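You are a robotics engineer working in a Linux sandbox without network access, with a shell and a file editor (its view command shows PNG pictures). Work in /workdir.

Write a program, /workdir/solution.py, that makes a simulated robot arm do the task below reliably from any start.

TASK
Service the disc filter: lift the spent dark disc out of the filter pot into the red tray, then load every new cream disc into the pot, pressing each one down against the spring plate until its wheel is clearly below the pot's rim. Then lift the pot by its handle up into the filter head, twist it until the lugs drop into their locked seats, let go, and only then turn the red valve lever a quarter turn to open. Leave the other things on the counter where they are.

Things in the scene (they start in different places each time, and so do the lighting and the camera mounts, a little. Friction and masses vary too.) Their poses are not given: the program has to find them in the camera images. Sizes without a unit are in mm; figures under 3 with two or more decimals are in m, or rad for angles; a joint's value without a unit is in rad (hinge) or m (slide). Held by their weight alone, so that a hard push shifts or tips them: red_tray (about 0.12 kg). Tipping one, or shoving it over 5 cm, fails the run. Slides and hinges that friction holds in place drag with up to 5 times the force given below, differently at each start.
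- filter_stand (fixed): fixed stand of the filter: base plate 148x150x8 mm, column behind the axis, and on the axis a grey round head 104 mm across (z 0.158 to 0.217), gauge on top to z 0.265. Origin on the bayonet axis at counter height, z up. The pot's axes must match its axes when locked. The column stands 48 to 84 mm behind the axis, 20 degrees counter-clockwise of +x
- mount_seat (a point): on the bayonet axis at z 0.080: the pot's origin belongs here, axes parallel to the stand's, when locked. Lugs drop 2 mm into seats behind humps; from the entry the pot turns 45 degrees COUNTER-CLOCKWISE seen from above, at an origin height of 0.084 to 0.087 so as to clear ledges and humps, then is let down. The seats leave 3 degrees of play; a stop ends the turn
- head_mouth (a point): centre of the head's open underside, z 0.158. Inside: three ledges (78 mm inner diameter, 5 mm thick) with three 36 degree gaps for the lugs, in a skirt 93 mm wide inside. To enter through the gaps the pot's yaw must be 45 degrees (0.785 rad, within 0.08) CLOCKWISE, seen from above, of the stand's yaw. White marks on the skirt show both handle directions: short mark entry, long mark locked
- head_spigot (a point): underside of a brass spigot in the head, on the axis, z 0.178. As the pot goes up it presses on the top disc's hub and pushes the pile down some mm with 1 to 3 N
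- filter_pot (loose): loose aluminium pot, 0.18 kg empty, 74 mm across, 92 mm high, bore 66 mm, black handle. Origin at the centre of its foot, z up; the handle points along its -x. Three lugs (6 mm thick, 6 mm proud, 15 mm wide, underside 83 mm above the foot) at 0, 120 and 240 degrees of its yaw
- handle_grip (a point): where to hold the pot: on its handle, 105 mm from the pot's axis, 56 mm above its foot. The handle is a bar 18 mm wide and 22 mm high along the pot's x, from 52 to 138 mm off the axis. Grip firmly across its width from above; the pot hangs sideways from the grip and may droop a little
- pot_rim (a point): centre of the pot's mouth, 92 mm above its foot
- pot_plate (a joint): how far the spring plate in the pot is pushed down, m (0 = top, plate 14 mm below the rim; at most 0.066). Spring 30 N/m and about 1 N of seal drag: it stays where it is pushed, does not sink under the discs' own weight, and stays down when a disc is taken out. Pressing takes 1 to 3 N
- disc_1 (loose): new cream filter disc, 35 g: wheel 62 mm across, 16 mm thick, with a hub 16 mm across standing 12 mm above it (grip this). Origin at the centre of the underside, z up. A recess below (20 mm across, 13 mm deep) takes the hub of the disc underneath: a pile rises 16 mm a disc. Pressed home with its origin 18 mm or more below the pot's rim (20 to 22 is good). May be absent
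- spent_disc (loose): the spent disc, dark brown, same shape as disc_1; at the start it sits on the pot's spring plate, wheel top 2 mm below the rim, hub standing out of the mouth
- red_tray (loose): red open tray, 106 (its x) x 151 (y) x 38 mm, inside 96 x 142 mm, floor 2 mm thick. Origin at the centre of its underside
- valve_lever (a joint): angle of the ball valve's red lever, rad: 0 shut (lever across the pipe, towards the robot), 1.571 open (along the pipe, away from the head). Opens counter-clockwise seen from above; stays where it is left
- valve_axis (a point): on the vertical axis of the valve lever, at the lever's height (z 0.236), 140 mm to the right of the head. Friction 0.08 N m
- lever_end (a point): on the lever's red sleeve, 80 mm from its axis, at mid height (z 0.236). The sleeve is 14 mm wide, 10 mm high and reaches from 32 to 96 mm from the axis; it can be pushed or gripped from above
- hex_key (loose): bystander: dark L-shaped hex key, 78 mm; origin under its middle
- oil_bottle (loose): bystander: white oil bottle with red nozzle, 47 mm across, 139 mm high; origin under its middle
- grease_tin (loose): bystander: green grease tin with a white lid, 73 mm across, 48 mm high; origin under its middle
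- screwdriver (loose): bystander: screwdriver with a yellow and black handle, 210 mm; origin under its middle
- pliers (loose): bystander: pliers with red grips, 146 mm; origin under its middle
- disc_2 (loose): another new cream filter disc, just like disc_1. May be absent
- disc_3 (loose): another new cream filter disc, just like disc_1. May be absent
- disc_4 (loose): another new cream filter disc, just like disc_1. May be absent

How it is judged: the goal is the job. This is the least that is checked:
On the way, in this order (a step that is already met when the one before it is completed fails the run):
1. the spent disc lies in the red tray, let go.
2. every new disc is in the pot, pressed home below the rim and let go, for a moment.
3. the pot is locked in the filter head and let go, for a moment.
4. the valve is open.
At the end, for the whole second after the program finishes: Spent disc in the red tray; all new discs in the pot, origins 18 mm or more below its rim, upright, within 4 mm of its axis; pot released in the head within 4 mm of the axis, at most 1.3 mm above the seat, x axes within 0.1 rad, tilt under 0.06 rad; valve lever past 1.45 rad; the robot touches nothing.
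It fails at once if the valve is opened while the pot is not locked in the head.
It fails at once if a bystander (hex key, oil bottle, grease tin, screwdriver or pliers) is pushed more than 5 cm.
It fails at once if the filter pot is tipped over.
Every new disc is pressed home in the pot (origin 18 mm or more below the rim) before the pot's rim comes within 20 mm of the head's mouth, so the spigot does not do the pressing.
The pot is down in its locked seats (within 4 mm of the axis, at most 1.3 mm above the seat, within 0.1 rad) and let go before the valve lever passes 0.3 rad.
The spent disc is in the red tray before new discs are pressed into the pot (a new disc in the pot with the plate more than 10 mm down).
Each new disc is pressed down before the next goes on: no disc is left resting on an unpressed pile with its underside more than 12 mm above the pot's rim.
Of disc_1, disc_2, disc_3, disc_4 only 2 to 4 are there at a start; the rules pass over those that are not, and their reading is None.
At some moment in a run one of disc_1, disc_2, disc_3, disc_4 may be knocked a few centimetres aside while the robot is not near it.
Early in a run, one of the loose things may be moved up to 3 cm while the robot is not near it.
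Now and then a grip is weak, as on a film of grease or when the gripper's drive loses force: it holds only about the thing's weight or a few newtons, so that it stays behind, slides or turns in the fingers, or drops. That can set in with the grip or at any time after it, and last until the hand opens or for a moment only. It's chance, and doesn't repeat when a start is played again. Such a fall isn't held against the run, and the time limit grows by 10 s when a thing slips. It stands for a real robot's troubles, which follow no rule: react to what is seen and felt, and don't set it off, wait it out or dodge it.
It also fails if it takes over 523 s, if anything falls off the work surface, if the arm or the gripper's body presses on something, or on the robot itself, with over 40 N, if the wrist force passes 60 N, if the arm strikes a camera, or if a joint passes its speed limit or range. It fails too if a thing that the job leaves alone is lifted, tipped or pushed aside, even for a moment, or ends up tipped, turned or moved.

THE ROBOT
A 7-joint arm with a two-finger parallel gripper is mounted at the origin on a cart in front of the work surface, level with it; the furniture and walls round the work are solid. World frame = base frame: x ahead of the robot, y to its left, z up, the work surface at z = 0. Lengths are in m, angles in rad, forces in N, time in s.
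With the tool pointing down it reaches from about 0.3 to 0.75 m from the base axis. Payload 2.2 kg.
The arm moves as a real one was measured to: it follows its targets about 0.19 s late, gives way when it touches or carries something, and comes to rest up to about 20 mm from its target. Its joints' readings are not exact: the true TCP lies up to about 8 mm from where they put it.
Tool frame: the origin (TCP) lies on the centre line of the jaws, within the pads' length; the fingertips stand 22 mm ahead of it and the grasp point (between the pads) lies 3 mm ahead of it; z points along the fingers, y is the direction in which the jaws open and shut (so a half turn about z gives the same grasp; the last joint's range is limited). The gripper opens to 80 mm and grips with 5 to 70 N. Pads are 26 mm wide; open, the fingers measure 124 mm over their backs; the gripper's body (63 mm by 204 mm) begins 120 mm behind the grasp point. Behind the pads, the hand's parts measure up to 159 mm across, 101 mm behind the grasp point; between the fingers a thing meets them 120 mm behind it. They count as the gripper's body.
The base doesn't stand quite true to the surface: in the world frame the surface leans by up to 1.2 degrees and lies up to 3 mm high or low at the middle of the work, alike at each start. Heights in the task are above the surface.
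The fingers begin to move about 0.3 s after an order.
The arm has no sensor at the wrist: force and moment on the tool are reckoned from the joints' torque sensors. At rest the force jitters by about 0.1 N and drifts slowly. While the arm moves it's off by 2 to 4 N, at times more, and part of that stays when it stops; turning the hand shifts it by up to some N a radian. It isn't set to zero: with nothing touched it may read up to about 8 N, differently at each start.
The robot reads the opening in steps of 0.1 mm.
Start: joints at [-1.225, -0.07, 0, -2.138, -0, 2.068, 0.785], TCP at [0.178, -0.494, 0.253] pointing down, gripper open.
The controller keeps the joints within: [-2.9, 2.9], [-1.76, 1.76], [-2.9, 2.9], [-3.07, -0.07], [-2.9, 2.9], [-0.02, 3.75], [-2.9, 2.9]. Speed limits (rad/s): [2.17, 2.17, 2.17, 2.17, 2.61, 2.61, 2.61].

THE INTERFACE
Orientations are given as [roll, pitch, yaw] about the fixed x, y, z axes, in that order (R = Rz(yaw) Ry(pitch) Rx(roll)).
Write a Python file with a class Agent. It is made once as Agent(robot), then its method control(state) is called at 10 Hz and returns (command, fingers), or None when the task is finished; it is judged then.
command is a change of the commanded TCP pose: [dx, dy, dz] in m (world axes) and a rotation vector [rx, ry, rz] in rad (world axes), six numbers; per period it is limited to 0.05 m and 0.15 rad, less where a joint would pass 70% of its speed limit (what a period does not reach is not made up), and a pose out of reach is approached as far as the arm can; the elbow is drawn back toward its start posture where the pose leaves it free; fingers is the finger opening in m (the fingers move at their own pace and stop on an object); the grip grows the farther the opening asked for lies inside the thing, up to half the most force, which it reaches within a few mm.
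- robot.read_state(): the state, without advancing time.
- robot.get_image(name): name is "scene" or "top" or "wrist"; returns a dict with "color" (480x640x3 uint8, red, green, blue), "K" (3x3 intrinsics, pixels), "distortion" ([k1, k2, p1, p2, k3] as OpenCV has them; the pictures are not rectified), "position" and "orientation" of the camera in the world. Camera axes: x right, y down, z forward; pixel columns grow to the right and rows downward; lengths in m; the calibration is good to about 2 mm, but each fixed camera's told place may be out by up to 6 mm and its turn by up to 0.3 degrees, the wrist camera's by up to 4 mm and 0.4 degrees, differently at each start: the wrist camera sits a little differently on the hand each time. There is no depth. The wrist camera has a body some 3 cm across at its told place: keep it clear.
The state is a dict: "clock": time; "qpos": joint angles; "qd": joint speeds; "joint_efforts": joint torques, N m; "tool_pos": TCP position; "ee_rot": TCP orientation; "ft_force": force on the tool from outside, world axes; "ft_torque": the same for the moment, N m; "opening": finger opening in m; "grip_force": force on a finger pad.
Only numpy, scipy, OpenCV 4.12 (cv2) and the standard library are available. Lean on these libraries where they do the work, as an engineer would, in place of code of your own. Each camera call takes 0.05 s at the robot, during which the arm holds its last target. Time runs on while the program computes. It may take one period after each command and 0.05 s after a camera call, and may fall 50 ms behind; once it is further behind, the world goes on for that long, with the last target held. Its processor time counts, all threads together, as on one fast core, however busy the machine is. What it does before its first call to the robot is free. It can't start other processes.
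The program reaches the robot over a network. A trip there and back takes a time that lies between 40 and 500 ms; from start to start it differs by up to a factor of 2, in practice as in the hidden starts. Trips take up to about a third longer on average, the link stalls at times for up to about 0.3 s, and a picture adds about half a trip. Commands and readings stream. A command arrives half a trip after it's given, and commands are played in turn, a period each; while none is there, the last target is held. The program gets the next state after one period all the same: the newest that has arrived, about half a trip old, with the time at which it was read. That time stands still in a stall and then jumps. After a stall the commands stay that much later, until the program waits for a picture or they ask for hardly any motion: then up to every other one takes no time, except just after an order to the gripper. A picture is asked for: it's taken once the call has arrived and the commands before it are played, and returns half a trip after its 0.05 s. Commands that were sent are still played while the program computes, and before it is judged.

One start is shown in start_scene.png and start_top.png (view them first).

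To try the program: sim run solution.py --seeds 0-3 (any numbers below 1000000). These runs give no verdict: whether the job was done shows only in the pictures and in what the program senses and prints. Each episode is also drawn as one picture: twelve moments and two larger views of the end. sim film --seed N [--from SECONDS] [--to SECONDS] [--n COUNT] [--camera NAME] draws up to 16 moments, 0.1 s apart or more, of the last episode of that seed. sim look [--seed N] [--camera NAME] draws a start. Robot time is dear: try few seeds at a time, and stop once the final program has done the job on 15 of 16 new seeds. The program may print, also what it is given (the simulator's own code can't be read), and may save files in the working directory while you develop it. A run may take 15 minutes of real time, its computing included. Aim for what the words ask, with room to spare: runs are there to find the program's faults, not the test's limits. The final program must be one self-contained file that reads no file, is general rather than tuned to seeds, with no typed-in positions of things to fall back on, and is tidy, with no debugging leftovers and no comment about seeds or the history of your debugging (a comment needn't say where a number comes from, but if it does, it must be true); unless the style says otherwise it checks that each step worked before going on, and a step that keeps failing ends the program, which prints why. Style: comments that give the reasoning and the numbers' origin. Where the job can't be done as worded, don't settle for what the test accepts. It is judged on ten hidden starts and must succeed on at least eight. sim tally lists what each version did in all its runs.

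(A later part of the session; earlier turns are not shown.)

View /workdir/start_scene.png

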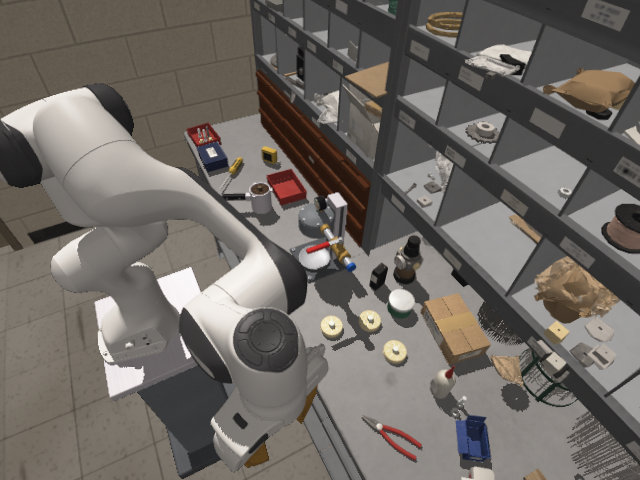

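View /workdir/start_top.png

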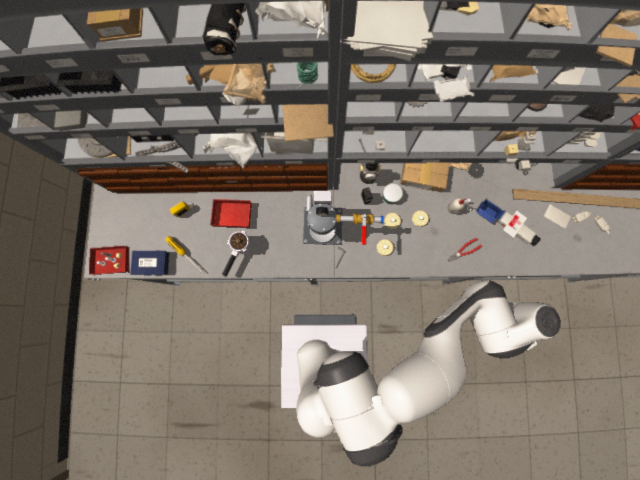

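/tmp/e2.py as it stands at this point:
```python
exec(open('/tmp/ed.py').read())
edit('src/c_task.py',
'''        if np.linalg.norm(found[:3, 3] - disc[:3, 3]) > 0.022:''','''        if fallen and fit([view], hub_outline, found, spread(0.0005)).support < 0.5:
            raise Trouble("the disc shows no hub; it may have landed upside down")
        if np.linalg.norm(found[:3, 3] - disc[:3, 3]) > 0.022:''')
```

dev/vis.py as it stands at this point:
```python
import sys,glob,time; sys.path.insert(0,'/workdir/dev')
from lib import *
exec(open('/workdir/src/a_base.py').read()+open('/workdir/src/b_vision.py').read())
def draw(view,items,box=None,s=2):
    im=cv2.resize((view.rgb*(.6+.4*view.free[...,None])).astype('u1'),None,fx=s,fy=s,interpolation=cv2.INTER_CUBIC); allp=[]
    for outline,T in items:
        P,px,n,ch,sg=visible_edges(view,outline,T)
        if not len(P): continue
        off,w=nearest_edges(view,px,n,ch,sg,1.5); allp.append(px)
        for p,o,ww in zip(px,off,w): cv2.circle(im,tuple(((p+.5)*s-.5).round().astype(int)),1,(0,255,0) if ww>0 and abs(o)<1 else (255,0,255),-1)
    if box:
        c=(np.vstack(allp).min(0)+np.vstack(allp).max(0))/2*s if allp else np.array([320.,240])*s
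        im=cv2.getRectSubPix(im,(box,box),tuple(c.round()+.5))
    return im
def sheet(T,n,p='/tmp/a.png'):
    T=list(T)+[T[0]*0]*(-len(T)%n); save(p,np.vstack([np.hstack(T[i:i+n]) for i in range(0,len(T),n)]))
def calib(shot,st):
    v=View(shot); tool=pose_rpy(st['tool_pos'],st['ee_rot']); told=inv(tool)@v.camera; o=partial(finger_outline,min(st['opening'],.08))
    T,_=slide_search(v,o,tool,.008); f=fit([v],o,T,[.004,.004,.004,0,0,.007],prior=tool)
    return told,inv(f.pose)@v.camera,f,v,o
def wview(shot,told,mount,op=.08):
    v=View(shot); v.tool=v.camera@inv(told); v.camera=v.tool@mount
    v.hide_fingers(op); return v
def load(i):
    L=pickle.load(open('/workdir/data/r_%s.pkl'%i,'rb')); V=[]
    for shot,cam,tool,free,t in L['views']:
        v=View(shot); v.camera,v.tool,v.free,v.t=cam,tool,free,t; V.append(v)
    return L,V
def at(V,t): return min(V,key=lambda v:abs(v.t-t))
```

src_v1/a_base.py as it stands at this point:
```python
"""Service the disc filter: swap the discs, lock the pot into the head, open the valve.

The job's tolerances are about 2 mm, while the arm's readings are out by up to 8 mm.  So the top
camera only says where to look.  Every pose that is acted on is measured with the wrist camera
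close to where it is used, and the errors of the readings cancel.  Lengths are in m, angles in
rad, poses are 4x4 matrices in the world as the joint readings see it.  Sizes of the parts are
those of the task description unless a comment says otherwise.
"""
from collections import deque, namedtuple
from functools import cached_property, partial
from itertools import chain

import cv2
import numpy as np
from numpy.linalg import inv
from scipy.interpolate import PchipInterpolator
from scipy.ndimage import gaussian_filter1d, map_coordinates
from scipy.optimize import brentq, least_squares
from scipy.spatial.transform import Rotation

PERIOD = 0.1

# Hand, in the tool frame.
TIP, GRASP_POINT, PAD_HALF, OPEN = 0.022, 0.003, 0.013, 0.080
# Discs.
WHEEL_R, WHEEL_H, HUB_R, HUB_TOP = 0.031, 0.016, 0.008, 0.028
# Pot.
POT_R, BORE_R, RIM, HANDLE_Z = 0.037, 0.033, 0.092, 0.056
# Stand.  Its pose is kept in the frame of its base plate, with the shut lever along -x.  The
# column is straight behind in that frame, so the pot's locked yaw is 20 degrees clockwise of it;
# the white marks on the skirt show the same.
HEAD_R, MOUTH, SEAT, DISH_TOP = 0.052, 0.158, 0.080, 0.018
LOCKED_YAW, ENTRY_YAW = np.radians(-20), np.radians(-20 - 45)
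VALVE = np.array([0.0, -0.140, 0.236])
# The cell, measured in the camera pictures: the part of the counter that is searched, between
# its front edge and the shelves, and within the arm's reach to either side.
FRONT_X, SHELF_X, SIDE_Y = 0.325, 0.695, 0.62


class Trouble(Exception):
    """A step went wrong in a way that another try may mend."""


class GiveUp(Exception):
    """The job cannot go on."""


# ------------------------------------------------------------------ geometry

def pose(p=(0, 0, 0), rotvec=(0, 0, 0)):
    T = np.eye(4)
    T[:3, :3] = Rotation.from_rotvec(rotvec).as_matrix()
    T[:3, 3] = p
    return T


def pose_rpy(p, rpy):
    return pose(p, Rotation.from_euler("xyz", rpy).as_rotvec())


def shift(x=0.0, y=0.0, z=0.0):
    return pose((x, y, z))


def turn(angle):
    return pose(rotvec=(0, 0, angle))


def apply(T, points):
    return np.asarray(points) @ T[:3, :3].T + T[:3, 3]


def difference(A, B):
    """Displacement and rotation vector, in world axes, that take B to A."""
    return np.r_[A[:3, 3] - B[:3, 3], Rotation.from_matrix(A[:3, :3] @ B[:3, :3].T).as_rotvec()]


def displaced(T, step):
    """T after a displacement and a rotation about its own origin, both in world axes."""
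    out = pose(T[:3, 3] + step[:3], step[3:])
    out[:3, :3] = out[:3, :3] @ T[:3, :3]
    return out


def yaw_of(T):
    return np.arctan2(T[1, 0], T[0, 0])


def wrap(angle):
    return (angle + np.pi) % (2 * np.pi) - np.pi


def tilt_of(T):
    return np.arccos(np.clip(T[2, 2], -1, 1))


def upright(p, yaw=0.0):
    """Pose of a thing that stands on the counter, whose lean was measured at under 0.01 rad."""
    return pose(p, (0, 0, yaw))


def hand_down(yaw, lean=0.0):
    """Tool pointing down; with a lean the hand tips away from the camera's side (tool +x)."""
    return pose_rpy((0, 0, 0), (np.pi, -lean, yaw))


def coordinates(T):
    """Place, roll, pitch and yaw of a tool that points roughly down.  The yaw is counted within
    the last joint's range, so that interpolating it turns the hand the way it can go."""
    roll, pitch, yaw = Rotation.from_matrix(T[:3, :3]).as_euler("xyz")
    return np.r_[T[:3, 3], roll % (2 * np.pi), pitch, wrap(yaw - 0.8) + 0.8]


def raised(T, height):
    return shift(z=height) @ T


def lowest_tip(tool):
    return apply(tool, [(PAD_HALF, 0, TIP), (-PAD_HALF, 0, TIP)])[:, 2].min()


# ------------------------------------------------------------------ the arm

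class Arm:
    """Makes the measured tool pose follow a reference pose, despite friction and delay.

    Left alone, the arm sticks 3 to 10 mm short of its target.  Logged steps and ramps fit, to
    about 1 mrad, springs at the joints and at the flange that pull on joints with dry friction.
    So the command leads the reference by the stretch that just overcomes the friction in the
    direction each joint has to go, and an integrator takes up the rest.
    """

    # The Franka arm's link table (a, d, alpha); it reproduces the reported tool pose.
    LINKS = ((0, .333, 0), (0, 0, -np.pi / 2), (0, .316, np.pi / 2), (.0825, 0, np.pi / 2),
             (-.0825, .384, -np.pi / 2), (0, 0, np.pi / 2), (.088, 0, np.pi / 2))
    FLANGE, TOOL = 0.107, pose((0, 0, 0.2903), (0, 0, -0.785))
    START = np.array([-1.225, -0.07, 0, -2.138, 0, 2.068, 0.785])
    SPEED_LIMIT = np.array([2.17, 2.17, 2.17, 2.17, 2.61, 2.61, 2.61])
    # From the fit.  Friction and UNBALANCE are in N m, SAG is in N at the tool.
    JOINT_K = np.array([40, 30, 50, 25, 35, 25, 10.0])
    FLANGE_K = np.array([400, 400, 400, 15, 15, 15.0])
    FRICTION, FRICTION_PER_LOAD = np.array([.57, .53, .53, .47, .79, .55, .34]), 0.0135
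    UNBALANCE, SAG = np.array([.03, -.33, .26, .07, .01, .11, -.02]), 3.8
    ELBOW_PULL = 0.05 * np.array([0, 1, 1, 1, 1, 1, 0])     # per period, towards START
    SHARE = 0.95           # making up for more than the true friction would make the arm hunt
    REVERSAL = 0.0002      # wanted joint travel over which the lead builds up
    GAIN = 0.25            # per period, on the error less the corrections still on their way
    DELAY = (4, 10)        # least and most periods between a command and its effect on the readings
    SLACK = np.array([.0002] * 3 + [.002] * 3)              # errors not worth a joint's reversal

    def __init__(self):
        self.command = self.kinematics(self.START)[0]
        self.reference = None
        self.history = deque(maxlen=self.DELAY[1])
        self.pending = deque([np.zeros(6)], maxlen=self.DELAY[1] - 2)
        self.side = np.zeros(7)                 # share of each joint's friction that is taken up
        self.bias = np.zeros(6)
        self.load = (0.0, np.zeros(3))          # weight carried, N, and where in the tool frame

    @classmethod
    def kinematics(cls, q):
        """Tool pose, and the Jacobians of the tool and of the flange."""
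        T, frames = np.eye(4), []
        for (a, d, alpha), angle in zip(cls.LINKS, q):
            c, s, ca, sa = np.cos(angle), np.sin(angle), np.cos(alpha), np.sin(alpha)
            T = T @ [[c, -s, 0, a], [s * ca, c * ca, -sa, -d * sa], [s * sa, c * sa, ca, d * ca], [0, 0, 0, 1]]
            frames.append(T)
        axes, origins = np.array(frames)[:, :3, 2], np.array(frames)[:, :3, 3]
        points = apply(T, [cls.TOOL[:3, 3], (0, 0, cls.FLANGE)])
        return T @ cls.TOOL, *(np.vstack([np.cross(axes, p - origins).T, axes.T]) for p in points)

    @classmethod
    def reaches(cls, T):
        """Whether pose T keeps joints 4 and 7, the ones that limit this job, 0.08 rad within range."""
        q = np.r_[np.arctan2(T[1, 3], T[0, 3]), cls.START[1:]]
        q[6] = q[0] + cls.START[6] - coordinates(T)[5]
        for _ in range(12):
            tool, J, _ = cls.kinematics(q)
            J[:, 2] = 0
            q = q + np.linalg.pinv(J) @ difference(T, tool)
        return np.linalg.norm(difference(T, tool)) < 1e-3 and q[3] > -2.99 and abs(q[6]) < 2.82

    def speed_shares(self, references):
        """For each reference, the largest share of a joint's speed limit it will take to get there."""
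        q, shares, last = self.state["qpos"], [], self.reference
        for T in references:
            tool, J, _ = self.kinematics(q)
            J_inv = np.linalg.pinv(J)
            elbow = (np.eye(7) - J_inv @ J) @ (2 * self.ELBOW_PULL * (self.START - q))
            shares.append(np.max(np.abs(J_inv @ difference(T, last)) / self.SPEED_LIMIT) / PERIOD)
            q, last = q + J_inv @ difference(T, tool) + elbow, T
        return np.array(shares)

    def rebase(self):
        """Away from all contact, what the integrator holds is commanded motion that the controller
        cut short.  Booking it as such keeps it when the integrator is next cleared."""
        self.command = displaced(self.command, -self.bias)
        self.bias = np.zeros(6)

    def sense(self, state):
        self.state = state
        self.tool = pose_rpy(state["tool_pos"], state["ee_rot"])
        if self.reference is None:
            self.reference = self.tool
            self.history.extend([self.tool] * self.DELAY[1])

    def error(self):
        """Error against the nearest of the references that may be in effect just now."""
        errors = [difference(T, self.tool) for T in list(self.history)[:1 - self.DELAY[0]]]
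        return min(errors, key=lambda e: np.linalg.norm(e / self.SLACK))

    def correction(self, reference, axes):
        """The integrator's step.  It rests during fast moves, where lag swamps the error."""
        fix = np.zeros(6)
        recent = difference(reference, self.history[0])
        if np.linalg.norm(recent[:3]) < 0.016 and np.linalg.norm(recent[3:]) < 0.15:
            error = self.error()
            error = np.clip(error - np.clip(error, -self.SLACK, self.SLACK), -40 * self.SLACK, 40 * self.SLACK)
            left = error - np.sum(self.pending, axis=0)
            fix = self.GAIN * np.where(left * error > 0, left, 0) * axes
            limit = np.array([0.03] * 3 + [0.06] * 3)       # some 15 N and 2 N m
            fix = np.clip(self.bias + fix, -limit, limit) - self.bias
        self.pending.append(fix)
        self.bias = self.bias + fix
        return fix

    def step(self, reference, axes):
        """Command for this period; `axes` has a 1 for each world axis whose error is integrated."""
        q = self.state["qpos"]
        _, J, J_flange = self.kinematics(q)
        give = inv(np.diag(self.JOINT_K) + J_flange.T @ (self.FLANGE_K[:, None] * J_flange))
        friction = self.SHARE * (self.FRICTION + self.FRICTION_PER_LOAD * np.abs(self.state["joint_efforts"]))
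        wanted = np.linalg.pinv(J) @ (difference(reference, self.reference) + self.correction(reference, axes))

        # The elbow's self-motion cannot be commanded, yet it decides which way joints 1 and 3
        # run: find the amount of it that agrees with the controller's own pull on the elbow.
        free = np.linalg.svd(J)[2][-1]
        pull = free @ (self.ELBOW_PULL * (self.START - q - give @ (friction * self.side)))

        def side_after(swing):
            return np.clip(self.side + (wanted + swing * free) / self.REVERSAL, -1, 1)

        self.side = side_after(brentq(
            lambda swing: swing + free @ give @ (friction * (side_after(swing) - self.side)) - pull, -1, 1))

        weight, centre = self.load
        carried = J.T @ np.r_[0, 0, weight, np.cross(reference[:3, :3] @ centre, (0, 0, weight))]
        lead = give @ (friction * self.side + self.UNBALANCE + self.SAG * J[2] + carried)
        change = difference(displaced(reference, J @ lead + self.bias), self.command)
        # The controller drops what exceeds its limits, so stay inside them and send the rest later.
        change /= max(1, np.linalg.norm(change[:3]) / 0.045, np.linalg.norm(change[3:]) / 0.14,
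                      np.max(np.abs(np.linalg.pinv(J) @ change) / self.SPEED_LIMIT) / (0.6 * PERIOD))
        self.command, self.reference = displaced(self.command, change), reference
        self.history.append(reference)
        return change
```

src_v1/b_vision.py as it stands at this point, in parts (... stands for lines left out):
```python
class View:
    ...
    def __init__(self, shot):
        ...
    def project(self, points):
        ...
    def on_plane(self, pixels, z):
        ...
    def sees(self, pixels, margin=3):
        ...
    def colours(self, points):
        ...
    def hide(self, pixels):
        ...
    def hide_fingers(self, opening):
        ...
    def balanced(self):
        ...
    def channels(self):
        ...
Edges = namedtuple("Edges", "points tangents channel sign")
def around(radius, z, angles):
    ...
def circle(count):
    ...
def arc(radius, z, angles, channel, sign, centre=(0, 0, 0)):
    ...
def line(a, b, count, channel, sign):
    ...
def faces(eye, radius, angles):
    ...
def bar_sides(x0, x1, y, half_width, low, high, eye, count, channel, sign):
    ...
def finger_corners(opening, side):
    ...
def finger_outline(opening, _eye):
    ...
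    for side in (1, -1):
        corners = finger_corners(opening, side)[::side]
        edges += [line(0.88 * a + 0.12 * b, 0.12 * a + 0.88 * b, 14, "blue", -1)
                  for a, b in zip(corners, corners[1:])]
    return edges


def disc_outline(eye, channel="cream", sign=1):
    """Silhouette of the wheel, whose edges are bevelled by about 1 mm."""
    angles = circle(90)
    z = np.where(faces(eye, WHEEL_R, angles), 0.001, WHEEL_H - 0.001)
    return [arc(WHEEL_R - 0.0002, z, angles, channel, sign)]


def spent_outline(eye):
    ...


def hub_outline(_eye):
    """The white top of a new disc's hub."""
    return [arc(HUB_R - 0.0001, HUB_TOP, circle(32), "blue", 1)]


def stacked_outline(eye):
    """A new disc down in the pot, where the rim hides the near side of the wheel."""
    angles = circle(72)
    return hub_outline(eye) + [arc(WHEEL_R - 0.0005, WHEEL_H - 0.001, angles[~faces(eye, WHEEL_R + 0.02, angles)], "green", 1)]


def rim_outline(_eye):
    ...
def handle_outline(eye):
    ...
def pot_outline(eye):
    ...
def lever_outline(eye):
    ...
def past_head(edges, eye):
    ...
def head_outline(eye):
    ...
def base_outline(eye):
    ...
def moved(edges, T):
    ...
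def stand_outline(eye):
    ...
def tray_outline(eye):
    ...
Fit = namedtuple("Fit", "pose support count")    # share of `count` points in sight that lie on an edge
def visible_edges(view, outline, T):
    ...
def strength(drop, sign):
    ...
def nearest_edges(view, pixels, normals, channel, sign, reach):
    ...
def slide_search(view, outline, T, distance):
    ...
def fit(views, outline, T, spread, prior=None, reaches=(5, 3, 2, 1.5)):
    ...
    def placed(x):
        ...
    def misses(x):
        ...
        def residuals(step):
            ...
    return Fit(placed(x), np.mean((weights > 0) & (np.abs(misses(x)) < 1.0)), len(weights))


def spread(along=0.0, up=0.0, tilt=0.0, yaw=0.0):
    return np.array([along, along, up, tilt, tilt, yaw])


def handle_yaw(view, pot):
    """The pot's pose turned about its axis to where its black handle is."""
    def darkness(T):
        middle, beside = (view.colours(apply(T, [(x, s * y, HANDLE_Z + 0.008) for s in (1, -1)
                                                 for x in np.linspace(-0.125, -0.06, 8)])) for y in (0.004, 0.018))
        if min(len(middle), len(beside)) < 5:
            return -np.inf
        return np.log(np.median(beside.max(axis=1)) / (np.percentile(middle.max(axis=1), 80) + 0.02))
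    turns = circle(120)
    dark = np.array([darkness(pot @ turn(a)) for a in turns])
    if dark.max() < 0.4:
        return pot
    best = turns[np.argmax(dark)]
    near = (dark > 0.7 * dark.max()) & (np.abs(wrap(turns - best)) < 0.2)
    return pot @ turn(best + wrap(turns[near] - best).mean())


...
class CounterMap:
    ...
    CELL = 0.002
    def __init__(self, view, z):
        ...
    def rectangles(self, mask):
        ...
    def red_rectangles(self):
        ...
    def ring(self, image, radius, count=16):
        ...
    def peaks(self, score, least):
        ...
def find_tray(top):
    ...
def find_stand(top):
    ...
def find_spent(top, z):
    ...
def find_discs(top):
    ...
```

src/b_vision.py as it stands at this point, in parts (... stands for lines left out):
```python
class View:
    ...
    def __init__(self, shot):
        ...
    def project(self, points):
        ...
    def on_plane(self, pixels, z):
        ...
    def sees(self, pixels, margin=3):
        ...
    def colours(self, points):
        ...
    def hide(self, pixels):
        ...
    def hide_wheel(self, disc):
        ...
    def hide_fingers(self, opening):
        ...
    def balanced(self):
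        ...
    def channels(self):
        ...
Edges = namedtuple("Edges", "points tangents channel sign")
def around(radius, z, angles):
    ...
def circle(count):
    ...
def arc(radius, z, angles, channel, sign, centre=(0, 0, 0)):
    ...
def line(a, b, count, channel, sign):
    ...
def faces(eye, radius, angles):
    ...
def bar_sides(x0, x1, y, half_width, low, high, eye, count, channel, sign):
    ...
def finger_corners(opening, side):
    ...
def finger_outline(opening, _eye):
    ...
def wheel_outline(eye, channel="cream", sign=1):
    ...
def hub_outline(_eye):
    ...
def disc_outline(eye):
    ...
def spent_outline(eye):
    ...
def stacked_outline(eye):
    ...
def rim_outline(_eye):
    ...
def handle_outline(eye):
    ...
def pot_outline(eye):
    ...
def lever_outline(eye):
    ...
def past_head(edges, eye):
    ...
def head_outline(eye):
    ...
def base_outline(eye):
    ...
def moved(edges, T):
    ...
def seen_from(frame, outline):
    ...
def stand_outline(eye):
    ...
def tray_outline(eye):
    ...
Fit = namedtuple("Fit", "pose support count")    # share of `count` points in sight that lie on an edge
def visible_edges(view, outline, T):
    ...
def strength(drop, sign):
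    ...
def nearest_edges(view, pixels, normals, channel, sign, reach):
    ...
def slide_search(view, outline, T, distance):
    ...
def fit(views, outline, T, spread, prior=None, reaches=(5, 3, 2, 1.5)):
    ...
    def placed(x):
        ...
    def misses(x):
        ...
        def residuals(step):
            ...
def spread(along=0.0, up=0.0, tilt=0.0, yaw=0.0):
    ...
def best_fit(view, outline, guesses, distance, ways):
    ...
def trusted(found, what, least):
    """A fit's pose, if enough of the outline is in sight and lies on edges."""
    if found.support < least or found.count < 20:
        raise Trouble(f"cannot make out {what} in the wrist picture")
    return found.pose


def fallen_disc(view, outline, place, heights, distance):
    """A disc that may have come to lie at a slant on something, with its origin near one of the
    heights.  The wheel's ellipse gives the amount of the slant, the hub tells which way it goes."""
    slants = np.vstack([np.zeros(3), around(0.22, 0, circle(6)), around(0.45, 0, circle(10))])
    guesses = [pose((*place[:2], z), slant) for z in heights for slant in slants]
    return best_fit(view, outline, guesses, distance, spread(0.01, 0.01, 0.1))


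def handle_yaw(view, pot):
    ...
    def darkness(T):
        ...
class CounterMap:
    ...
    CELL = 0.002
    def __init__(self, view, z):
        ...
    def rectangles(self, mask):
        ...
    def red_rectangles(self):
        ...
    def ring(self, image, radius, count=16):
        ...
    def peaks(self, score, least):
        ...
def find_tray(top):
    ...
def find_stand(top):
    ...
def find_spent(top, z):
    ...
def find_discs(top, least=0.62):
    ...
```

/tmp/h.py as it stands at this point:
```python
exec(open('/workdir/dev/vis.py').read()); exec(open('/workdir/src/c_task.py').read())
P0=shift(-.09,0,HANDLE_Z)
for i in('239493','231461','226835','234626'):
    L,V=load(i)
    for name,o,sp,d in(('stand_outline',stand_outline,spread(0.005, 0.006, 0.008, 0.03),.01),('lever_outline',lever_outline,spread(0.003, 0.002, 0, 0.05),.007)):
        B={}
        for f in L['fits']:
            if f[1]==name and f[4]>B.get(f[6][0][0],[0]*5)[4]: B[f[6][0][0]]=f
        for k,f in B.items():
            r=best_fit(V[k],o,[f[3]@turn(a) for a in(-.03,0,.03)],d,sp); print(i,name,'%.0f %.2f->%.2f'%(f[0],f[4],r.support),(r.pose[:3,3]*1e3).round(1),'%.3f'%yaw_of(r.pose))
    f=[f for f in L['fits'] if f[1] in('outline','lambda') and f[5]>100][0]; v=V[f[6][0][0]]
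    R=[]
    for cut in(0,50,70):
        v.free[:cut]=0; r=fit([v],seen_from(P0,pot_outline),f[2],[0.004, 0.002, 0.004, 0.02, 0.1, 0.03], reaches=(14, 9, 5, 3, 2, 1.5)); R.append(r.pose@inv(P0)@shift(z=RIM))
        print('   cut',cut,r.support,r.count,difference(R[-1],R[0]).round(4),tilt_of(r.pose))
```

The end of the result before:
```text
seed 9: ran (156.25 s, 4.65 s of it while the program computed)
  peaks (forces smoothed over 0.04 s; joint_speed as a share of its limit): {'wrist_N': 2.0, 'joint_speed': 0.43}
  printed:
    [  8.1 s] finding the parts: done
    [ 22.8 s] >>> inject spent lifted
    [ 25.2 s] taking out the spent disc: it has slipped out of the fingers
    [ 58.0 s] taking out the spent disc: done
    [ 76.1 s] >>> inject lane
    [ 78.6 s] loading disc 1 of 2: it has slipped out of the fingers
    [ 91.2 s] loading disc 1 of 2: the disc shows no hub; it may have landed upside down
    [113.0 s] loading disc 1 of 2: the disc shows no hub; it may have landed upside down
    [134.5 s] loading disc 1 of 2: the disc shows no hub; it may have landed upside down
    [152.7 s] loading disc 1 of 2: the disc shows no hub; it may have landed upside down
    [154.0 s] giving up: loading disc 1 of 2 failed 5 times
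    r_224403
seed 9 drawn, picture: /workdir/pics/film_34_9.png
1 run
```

```bash
cd /workdir && python3 dev/show.py 224403 list 25 95 | cut -c1-120 | tail -32; python3 dev/show.py 224403 views 25 95
```

View /tmp/a.png

```text
 39.0 pot_outline      [427.4 311.3   6.5] [-0.     0.    -0.987] d [-0.1  0.2  0.1] 0.83 220
 39.0 hub_outline      [427.9 311.3  80.1] [-0.     0.    -0.987] d [ 0.1  0.  -0.4] 1.00 32
 41.2 pot_outline      [427.3 312.6   6.5] [-0.     0.    -0.988] d [-0.   1.3 -0. ] 0.59 451
 50.9 tray_outline     [594.4 332.7   5.9] [-0.     0.    -0.036] d [ 0.5 -0.2 -0.5] 0.89 79
 58.0 spent_outline    [594.4 332.6   8.9] [-0.    -0.    -0.036] d [-0.7 -0.2  1. ] 0.96 122
 66.9 disc_outline     [ 440.  -359.8    7.2] [-0.005  0.012 -0.   ] d [-0.1 -0.3  0.7] 1.00 117
 86.3 disc_outline     [424.3 309.3  91.4] [ 0.055 -0.228 -0.014] d [-0.  -0.3 -0.1] 0.45 122
 86.3 disc_outline     [425.1 309.5  95.7] [ 0.068 -0.395 -0.028] d [-0.  -0.1 -8.8] 0.48 122
 86.3 disc_outline     [422.1 307.   93.6] [-0.211  0.044 -0.01 ] d [0.  0.5 2.1] 0.44 122
 86.3 disc_outline     [421.  310.1  93. ] [0.123 0.167 0.008] d [0.4 0.6 1.5] 0.44 122
 91.2 disc_outline     [420.6 321.   89.9] [0.383 0.206 0.027] d [ 2.7 -0.1 -0.8] 0.44 122
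 91.2 disc_outline     [417.  325.4 107.1] [0.473 0.191 0.018] d [0.9 2.1 6.4] 0.45 122
 91.2 disc_outline     [414.1 311.7  91.5] [-0.109  0.508 -0.044] d [-0.9  0.8  0.8] 0.41 120
 91.2 disc_outline     [424.3 310.3  94.6] [ 0.304 -0.239 -0.042] d [-1.4  1.6  3.9] 0.34 119
 91.2 hub_outline      [417.  325.4 107.1] [0.473 0.191 0.018] d [ 0.1 -0.  -0. ] 0.34 32
```

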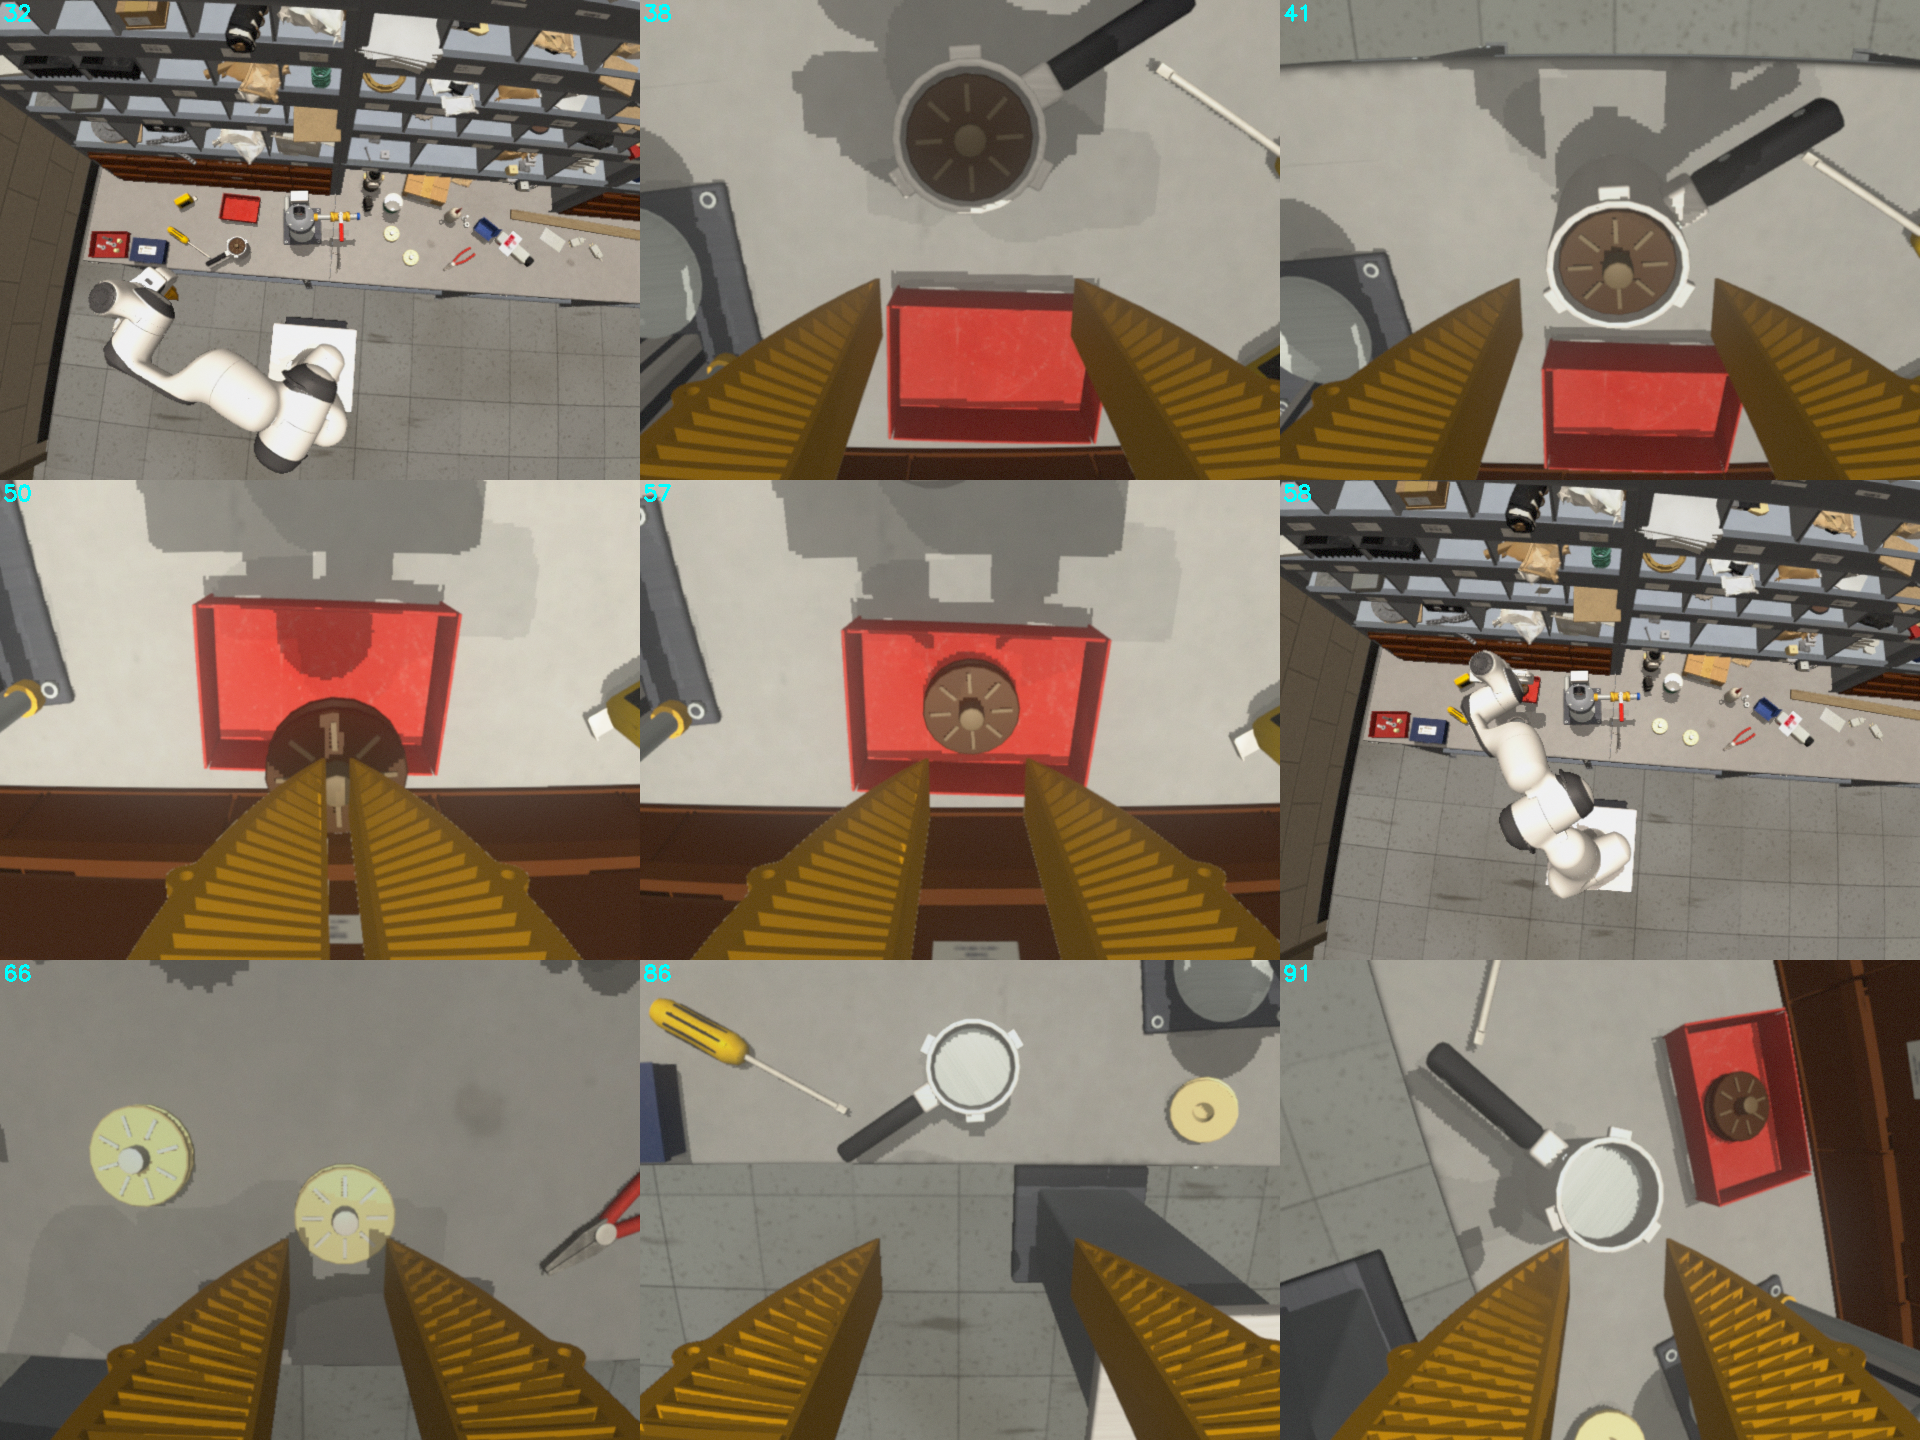

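```bash
cd /workdir && sim film --seed 9 --from 76.6 --to 78.1 --n 16 --camera wrist; python3 dev/show.py 224403 log 76 78.6 2 | cut -c1-150
```

```text
picture: /workdir/pics/part_3_9.png
 76.1 [ 412.3 -120.   185. ] e [  28.5 -182.2   -2.5] [ 6 15  3] b [ 0.  0. -0.] F [-2.6 -1.9 -2.4] 11.3 35 isc/carry_to_pot/move/follow
 76.3 [407.8 -80.3 185. ] e [  28.8 -171.6   -1.7] [ 4 20  7] b [ 0.  0. -0.] F [-1.9  1.3 -1.2] 11.3 35 isc/carry_to_pot/move/follow
 76.5 [404.1 -40.6 185. ] e [  26.3 -167.3   -0.4] [-5 24 13] b [ 0.  0. -0.] F [-2.2 -0.8 -3.7] 11.3 35 isc/carry_to_pot/move/follow
 76.7 [401.7  -0.4 185. ] e [  19.1 -151.6    0.4] [-15  25   6] b [ 0.  0. -0.] F [-2.2  0.7 -3.7] 11.3 35 isc/carry_to_pot/move/follow
 76.9 [399.8  41.9 185. ] e [  16.8 -152.     0.3] [ -2  13 -87] b [ 0.  0. -0.] F [-1.9 -1.  -3. ] 11.9 35 isc/carry_to_pot/move/follow
 77.1 [398.1  84.1 185. ] e [  13.6 -156.3    0.2] [  -1   10 -234] b [ 0.  0. -0.] F [-2.6 -0.5 -3. ] 27.8 35 isc/carry_to_pot/move/follow
 77.3 [397.2 122.7 185. ] e [  10.6 -156.7    0.4] [  -3    7 -400] b [ 0.  0. -0.] F [-3.2  2.3 -2.2] 33.9 35 isc/carry_to_pot/move/follow
 77.5 [397.  155.2 184.6] e [   6.8 -143.8    0.8] [  -6    3 -523] b [ 0.  0. -0.] F [-2.7 -0.7 -1.9] 34.0 35 isc/carry_to_pot/move/follow
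 77.7 [397.3 184.2 180.6] e [   2.9 -132.4    4.8] [  -3    2 -596] b [ 0.  0. -0.] F [-1.2 -1.5 -2.9] 34.0 35 isc/carry_to_pot/move/follow
 77.9 [398.  210.3 173.4] e [  -5.6 -116.6   11.6] [  -8    0 -632] b [ 0.  0. -0.] F [-3.   0.  -3.8] 34.0 35 isc/carry_to_pot/move/follow
 78.1 [399.2 230.8 165.2] e [ -12.  -101.6   22.2] [  -5   -6 -651] b [ 0.  0. -0.] F [-3.8  0.6 -3.1] 34.0 35 isc/carry_to_pot/move/follow
 78.3 [400.  240.9 160.3] e [ -7.9 -82.   27.6] [   9   -9 -613] b [ 0.  0. -0.] F [-5.   0.5 -3.9] 27.0 35 isc/carry_to_pot/move/follow
 78.5 [400.2 242.8 159.3] e [ -4.8 -55.7  21.7] [  -4   -8 -442] b [ 0.  0. -0.] F [-2.9  1.2 -1.5] 5.0 35 _to_pot/arrive/settle/follow
```

View /workdir/pics/part_3_9.png

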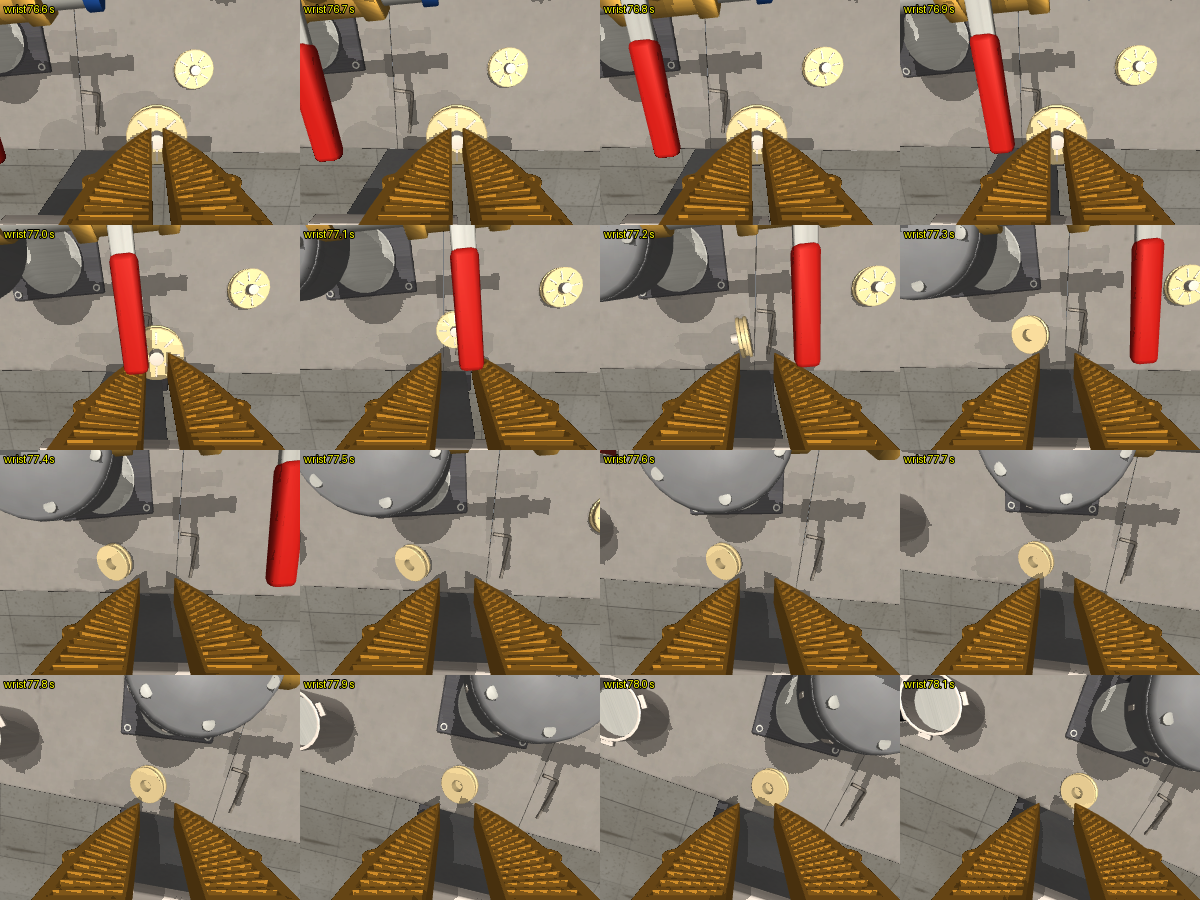

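```bash
cd /workdir && cat > /tmp/e2.py <<'E'
exec(open('/tmp/ed.py').read())
edit('src/a_base.py',
'''WHEEL_R, WHEEL_H, HUB_R, HUB_TOP = 0.031, 0.016, 0.008, 0.028
''','''WHEEL_R, WHEEL_H, HUB_R, HUB_TOP, RECESS_R = 0.031, 0.016, 0.008, 0.028, 0.010
# Upside down, a disc rests on the edges of hub and wheel: its slant, and the height of its centre.
UPTURNED_SLANT = np.arctan2(HUB_TOP - WHEEL_H, WHEEL_R - HUB_R)
UPTURNED_Z = WHEEL_R * np.sin(UPTURNED_SLANT) + WHEEL_H / 2 * np.cos(UPTURNED_SLANT)
''')
edit('src/b_vision.py',
('def disc_outline','def stacked_outline'),
'''FLIP = pose((0, 0, WHEEL_H), (np.pi, 0, 0))     # swaps the wheel's faces, and is its own inverse


def disc_outline(eye, channel="cream", sign=1):
    """The wheel, with the hub or with the recess, whichever side the eye is on."""
    if eye[2] > 0:
        return wheel_outline(eye, channel, sign) + hub_outline(eye)
    return moved(wheel_outline(apply(FLIP, eye), channel, sign) + [arc(RECESS_R, WHEEL_H, circle(32), "red", 0)], FLIP)


def spent_outline(eye):
    """The brown wheel has less red in it than the counter, the pot or the tray."""
    return disc_outline(eye, "red", -1)


''',
('def fallen_disc','def handle_yaw'),
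'''def slanted_disc(view, outline, place, heights, distance):
    """A disc, hub up, that may lie at a slant on something, with its origin near one of the
    heights.  The wheel's ellipse gives the amount of the slant, the hub tells which way it goes."""
    slants = np.vstack([np.zeros(3), around(0.22, 0, circle(6)), around(0.45, 0, circle(10))])
    guesses = [pose((*place[:2], z), slant) for z in heights for slant in slants]
    return best_fit(view, outline, guesses, distance, spread(0.01, 0.01, 0.1))


def upturned_disc(view, outline, place, distance):
    """A disc that lies upside down on the level surface through `place`."""
    guesses = [raised(pose(place, slant), UPTURNED_Z) @ shift(z=-WHEEL_H / 2) @ FLIP
               for slant in around(UPTURNED_SLANT, 0, circle(16))]
    return best_fit(view, outline, guesses, distance, spread(0.01, 0.004, 0.06))


def shows_hub(view, disc):
    return fit([view], hub_outline, disc, spread(0.0005)).support > 0.6


''')
E
python3 /tmp/e2.py
cat > /tmp/h.py <<'E'
exec(open('/workdir/dev/vis.py').read()); exec(open('/workdir/src/c_task.py').read())
def both(v,o,p,d):
    a=slanted_disc(v,o,p,p[2]+COUNTER_HEIGHTS,d); b=upturned_disc(v,o,p,d)
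    print('%.0f up %.2f hub %.2f tilt %.2f | down %.2f'%(v.t,a.support,fit([v],hub_outline,a.pose,spread(.0005)).support,tilt_of(a.pose),b.support),b.pose[:3,2].round(2),b.pose[:3,3].round(3)); return b
L,V=load('224403'); T=[]
for v in V:
    if v.tool is not None and v.t>80 and v.tool[2,3]>.3:
        p=v.on_plane([[563,150]],.026)[0]; p[2]=.006; b=both(v,disc_outline,p,.05); T.append(draw(v,[(disc_outline,b.pose)],box=400,s=4))
sheet(T[:2],2)
for i in('239493','231461','226835','234626','250173','250343'):
    L,V=load(i); seen=set()
    for f in L['fits']:
        k=f[6][0][0]
        if f[1] in('disc_outline','spent_outline') and f[3][2,3]<.05 and k not in seen and f[4]>.8:
            seen.add(k); both(V[k],spent_outline if f[3][1,3]>.3 else disc_outline,f[3][:3,3],.015)
def ik(T):
    q=np.r_[np.arctan2(T[1,3],T[0,3]),Arm.START[1:]]; q[6]=q[0]+.785-coordinates(T)[5]
    for _ in range(300):
        tool,J,_=Arm.kinematics(q)
        P=np.linalg.pinv(J); q=q+.3*P@difference(T,tool)+(np.eye(7)-P@J)@(2*Arm.ELBOW_PULL*(Arm.START-q))
    return q
for y in(-.36,-.28):
  for yaw in(-.3,0):
    for l in(-.55,0,.35,.7,1.0):
        T_=upright((.43,y,.035),yaw)@hand_down(0,l)@shift(z=-.012); q=ik(T_); print(y,yaw,l,q.round(2),'%.3f'%np.linalg.svd(Arm.kinematics(q)[1])[1][-1],'%.3f'%clearance(apply(T_,HAND),[(upright((.49,y+.36,.005),-.12),STAND)]))
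E
python3 /tmp/h.py
```

View /tmp/a.png

```text
86 up 0.86 hub 0.47 tilt 0.49 | down 1.00 [ 0.2  -0.47 -0.86] [0.39  0.089 0.038]
96 up 0.88 hub 0.50 tilt 0.49 | down 1.00 [ 0.2  -0.47 -0.86] [0.39  0.089 0.038]
105 up 0.11 hub 0.22 tilt 0.43 | down 0.15 [ 0.42  0.17 -0.89] [ 0.326 -0.124  0.035]
126 up 0.17 hub 0.47 tilt 0.45 | down 0.16 [-0.    0.46 -0.89] [ 0.324 -0.139  0.035]
148 up 0.15 hub 0.44 tilt 0.46 | down 0.21 [-0.32  0.32 -0.89] [ 0.324 -0.128  0.034]
34 up 0.95 hub 0.81 tilt 0.01 | down 0.61 [ 0.2   0.41 -0.89] [0.593 0.313 0.026]
44 up 1.00 hub 1.00 tilt 0.01 | down 0.69 [ 0.44  0.04 -0.9 ] [ 0.445 -0.261  0.025]
89 up 0.90 hub 0.62 tilt 0.03 | down 0.62 [-0.22  0.4  -0.89] [ 0.47  -0.384  0.027]
133 up 0.88 hub 0.56 tilt 0.03 | down 0.61 [-0.22  0.39 -0.89] [ 0.544 -0.397  0.027]
179 up 0.94 hub 0.78 tilt 0.02 | down 0.65 [ 0.24  0.35 -0.9 ] [ 0.547 -0.289  0.025]
31 up 0.97 hub 0.84 tilt 0.01 | down 0.61 [ 0.19  0.4  -0.9 ] [0.596 0.324 0.026]
40 up 0.93 hub 1.00 tilt 0.03 | down 0.50 [-0.18  0.43 -0.89] [ 0.499 -0.237  0.024]
80 up 1.00 hub 1.00 tilt 0.03 | down 0.58 [-0.01 -0.43 -0.9 ] [ 0.526 -0.393  0.027]
122 up 1.00 hub 1.00 tilt 0.02 | down 0.65 [-0.19 -0.38 -0.9 ] [ 0.551 -0.268  0.024]
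51 up 1.00 hub 1.00 tilt 0.01 | down 0.64 [-0.09  0.31 -0.95] [0.593 0.362 0.031]
61 up 1.00 hub 1.00 tilt 0.01 | down 0.56 [ 0.37 -0.12 -0.92] [ 0.421 -0.242  0.028]
105 up 0.90 hub 0.62 tilt 0.03 | down 0.58 [ 0.2  -0.26 -0.94] [ 0.454 -0.41   0.028]
149 up 0.92 hub 0.72 tilt 0.03 | down 0.59 [-0.02 -0.44 -0.9 ] [ 0.535 -0.392  0.026]
33 up 1.00 hub 1.00 tilt 0.02 | down 0.64 [ 0.05 -0.45 -0.89] [0.589 0.384 0.028]
42 up 1.00 hub 1.00 tilt 0.03 | down 0.63 [-0.19  0.4  -0.9 ] [ 0.42  -0.268  0.026]
84 up 1.00 hub 1.00 tilt 0.04 | down 0.66 [-0.2  0.4 -0.9] [ 0.43  -0.381  0.026]
126 up 0.91 hub 0.97 tilt 0.02 | down 0.52 [-0.15 -0.32 -0.94] [ 0.544 -0.27   0.027]
170 up 1.00 hub 1.00 tilt 0.03 | down 0.57 [-0.01 -0.4  -0.91] [ 0.569 -0.323  0.027]
34 up 0.94 hub 0.78 tilt 0.01 | down 0.83 [ 0.44  0.17 -0.88] [0.589 0.33  0.023]
42 up 0.98 hub 0.91 tilt 0.02 | down 0.57 [-0.23  0.4  -0.89] [ 0.421 -0.253  0.025]
82 up 0.98 hub 0.91 tilt 0.01 | down 0.52 [-0.17  0.4  -0.9 ] [ 0.357 -0.343  0.029]
124 up 0.95 hub 0.81 tilt 0.02 | down 0.55 [-0.19  0.39 -0.9 ] [ 0.55  -0.274  0.026]
166 up 0.97 hub 0.88 tilt 0.02 | down 0.58 [-0.2   0.4  -0.89] [ 0.548 -0.389  0.025]
34 up 1.00 hub 0.97 tilt 0.01 | down 0.57 [ 0.21  0.43 -0.88] [0.575 0.375 0.037]
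43 up 0.88 hub 0.56 tilt 0.03 | down 0.59 [-0.19  0.41 -0.89] [ 0.445 -0.384  0.026]
86 up 0.90 hub 0.62 tilt 0.03 | down 0.60 [-0.17  0.4  -0.9 ] [ 0.542 -0.389  0.025]
-0.36 -0.3 -0.55 [-0.56  0.76 -0.07 -1.46 -0.12  1.7   0.51] 0.131 0.037
-0.36 -0.3 0 [-0.7   0.34  0.   -2.18 -0.    2.53  0.39] 0.204 0.050
-0.36 -0.3 0.35 [-1.09  0.28  0.39 -2.48  0.4   3.04 -0.04] 0.109 0.051
-0.36 -0.3 0.7 [-0.45  0.27 -0.26 -2.41  2.15  2.77 -1.67] 0.133 0.079
-0.36 -0.3 1.0 [ 10.48   1.15 -11.57  -2.69   6.14   3.87  -6.74] 0.184 0.110
-0.36 0 -0.55 [-0.46  0.7  -0.12 -1.58 -0.21  1.8   0.31] 0.145 0.029
-0.36 0 0 [-0.7   0.34  0.   -2.18 -0.    2.53  0.09] 0.204 0.046
-0.36 0 0.35 [-0.98  0.28  0.26 -2.4   0.65  2.87 -0.57] 0.137 0.071
-0.36 0 0.7 [-0.84  0.28  0.03 -2.4   1.68  2.66 -1.6 ] 0.148 0.109
-0.36 0 1.0 [-1.09  0.36  0.11 -2.44  1.92  2.33 -1.98] 0.207 0.144
-0.28 -0.3 -0.55 [-0.47  0.63 -0.05 -1.69 -0.09  1.78  0.61] 0.156 0.037
-0.28 -0.3 0 [-0.58  0.23 -0.   -2.36 -0.    2.59  0.51] 0.217 0.050
-0.28 -0.3 0.35 [-1.19  0.2   0.6  -2.66  0.22  3.15  0.25] 0.063 0.051
-0.28 -0.3 0.7 [ 1.99 -0.4  -2.81 -2.8   5.9   3.82 -5.7 ] 0.122 0.079
-0.28 -0.3 1.0 [ 1.11 -1.29 -2.12 -2.83 -0.03  4.12 -0.62] 0.164 0.110
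-0.28 0 -0.55 [-0.37  0.59 -0.1  -1.76 -0.19  1.85  0.42] 0.165 0.029
-0.28 0 0 [-0.58  0.23 -0.   -2.36 -0.    2.59  0.21] 0.217 0.046
-0.28 0 0.35 [-0.76  0.17  0.21 -2.55  0.88  2.95 -0.62] 0.095 0.071
-0.28 0 0.7 [-0.6   0.18 -0.07 -2.55  1.93  2.69 -1.72] 0.134 0.109
-0.28 0 1.0 [-0.9   0.25  0.04 -2.62  2.12  2.31 -2.09] 0.189 0.144
```

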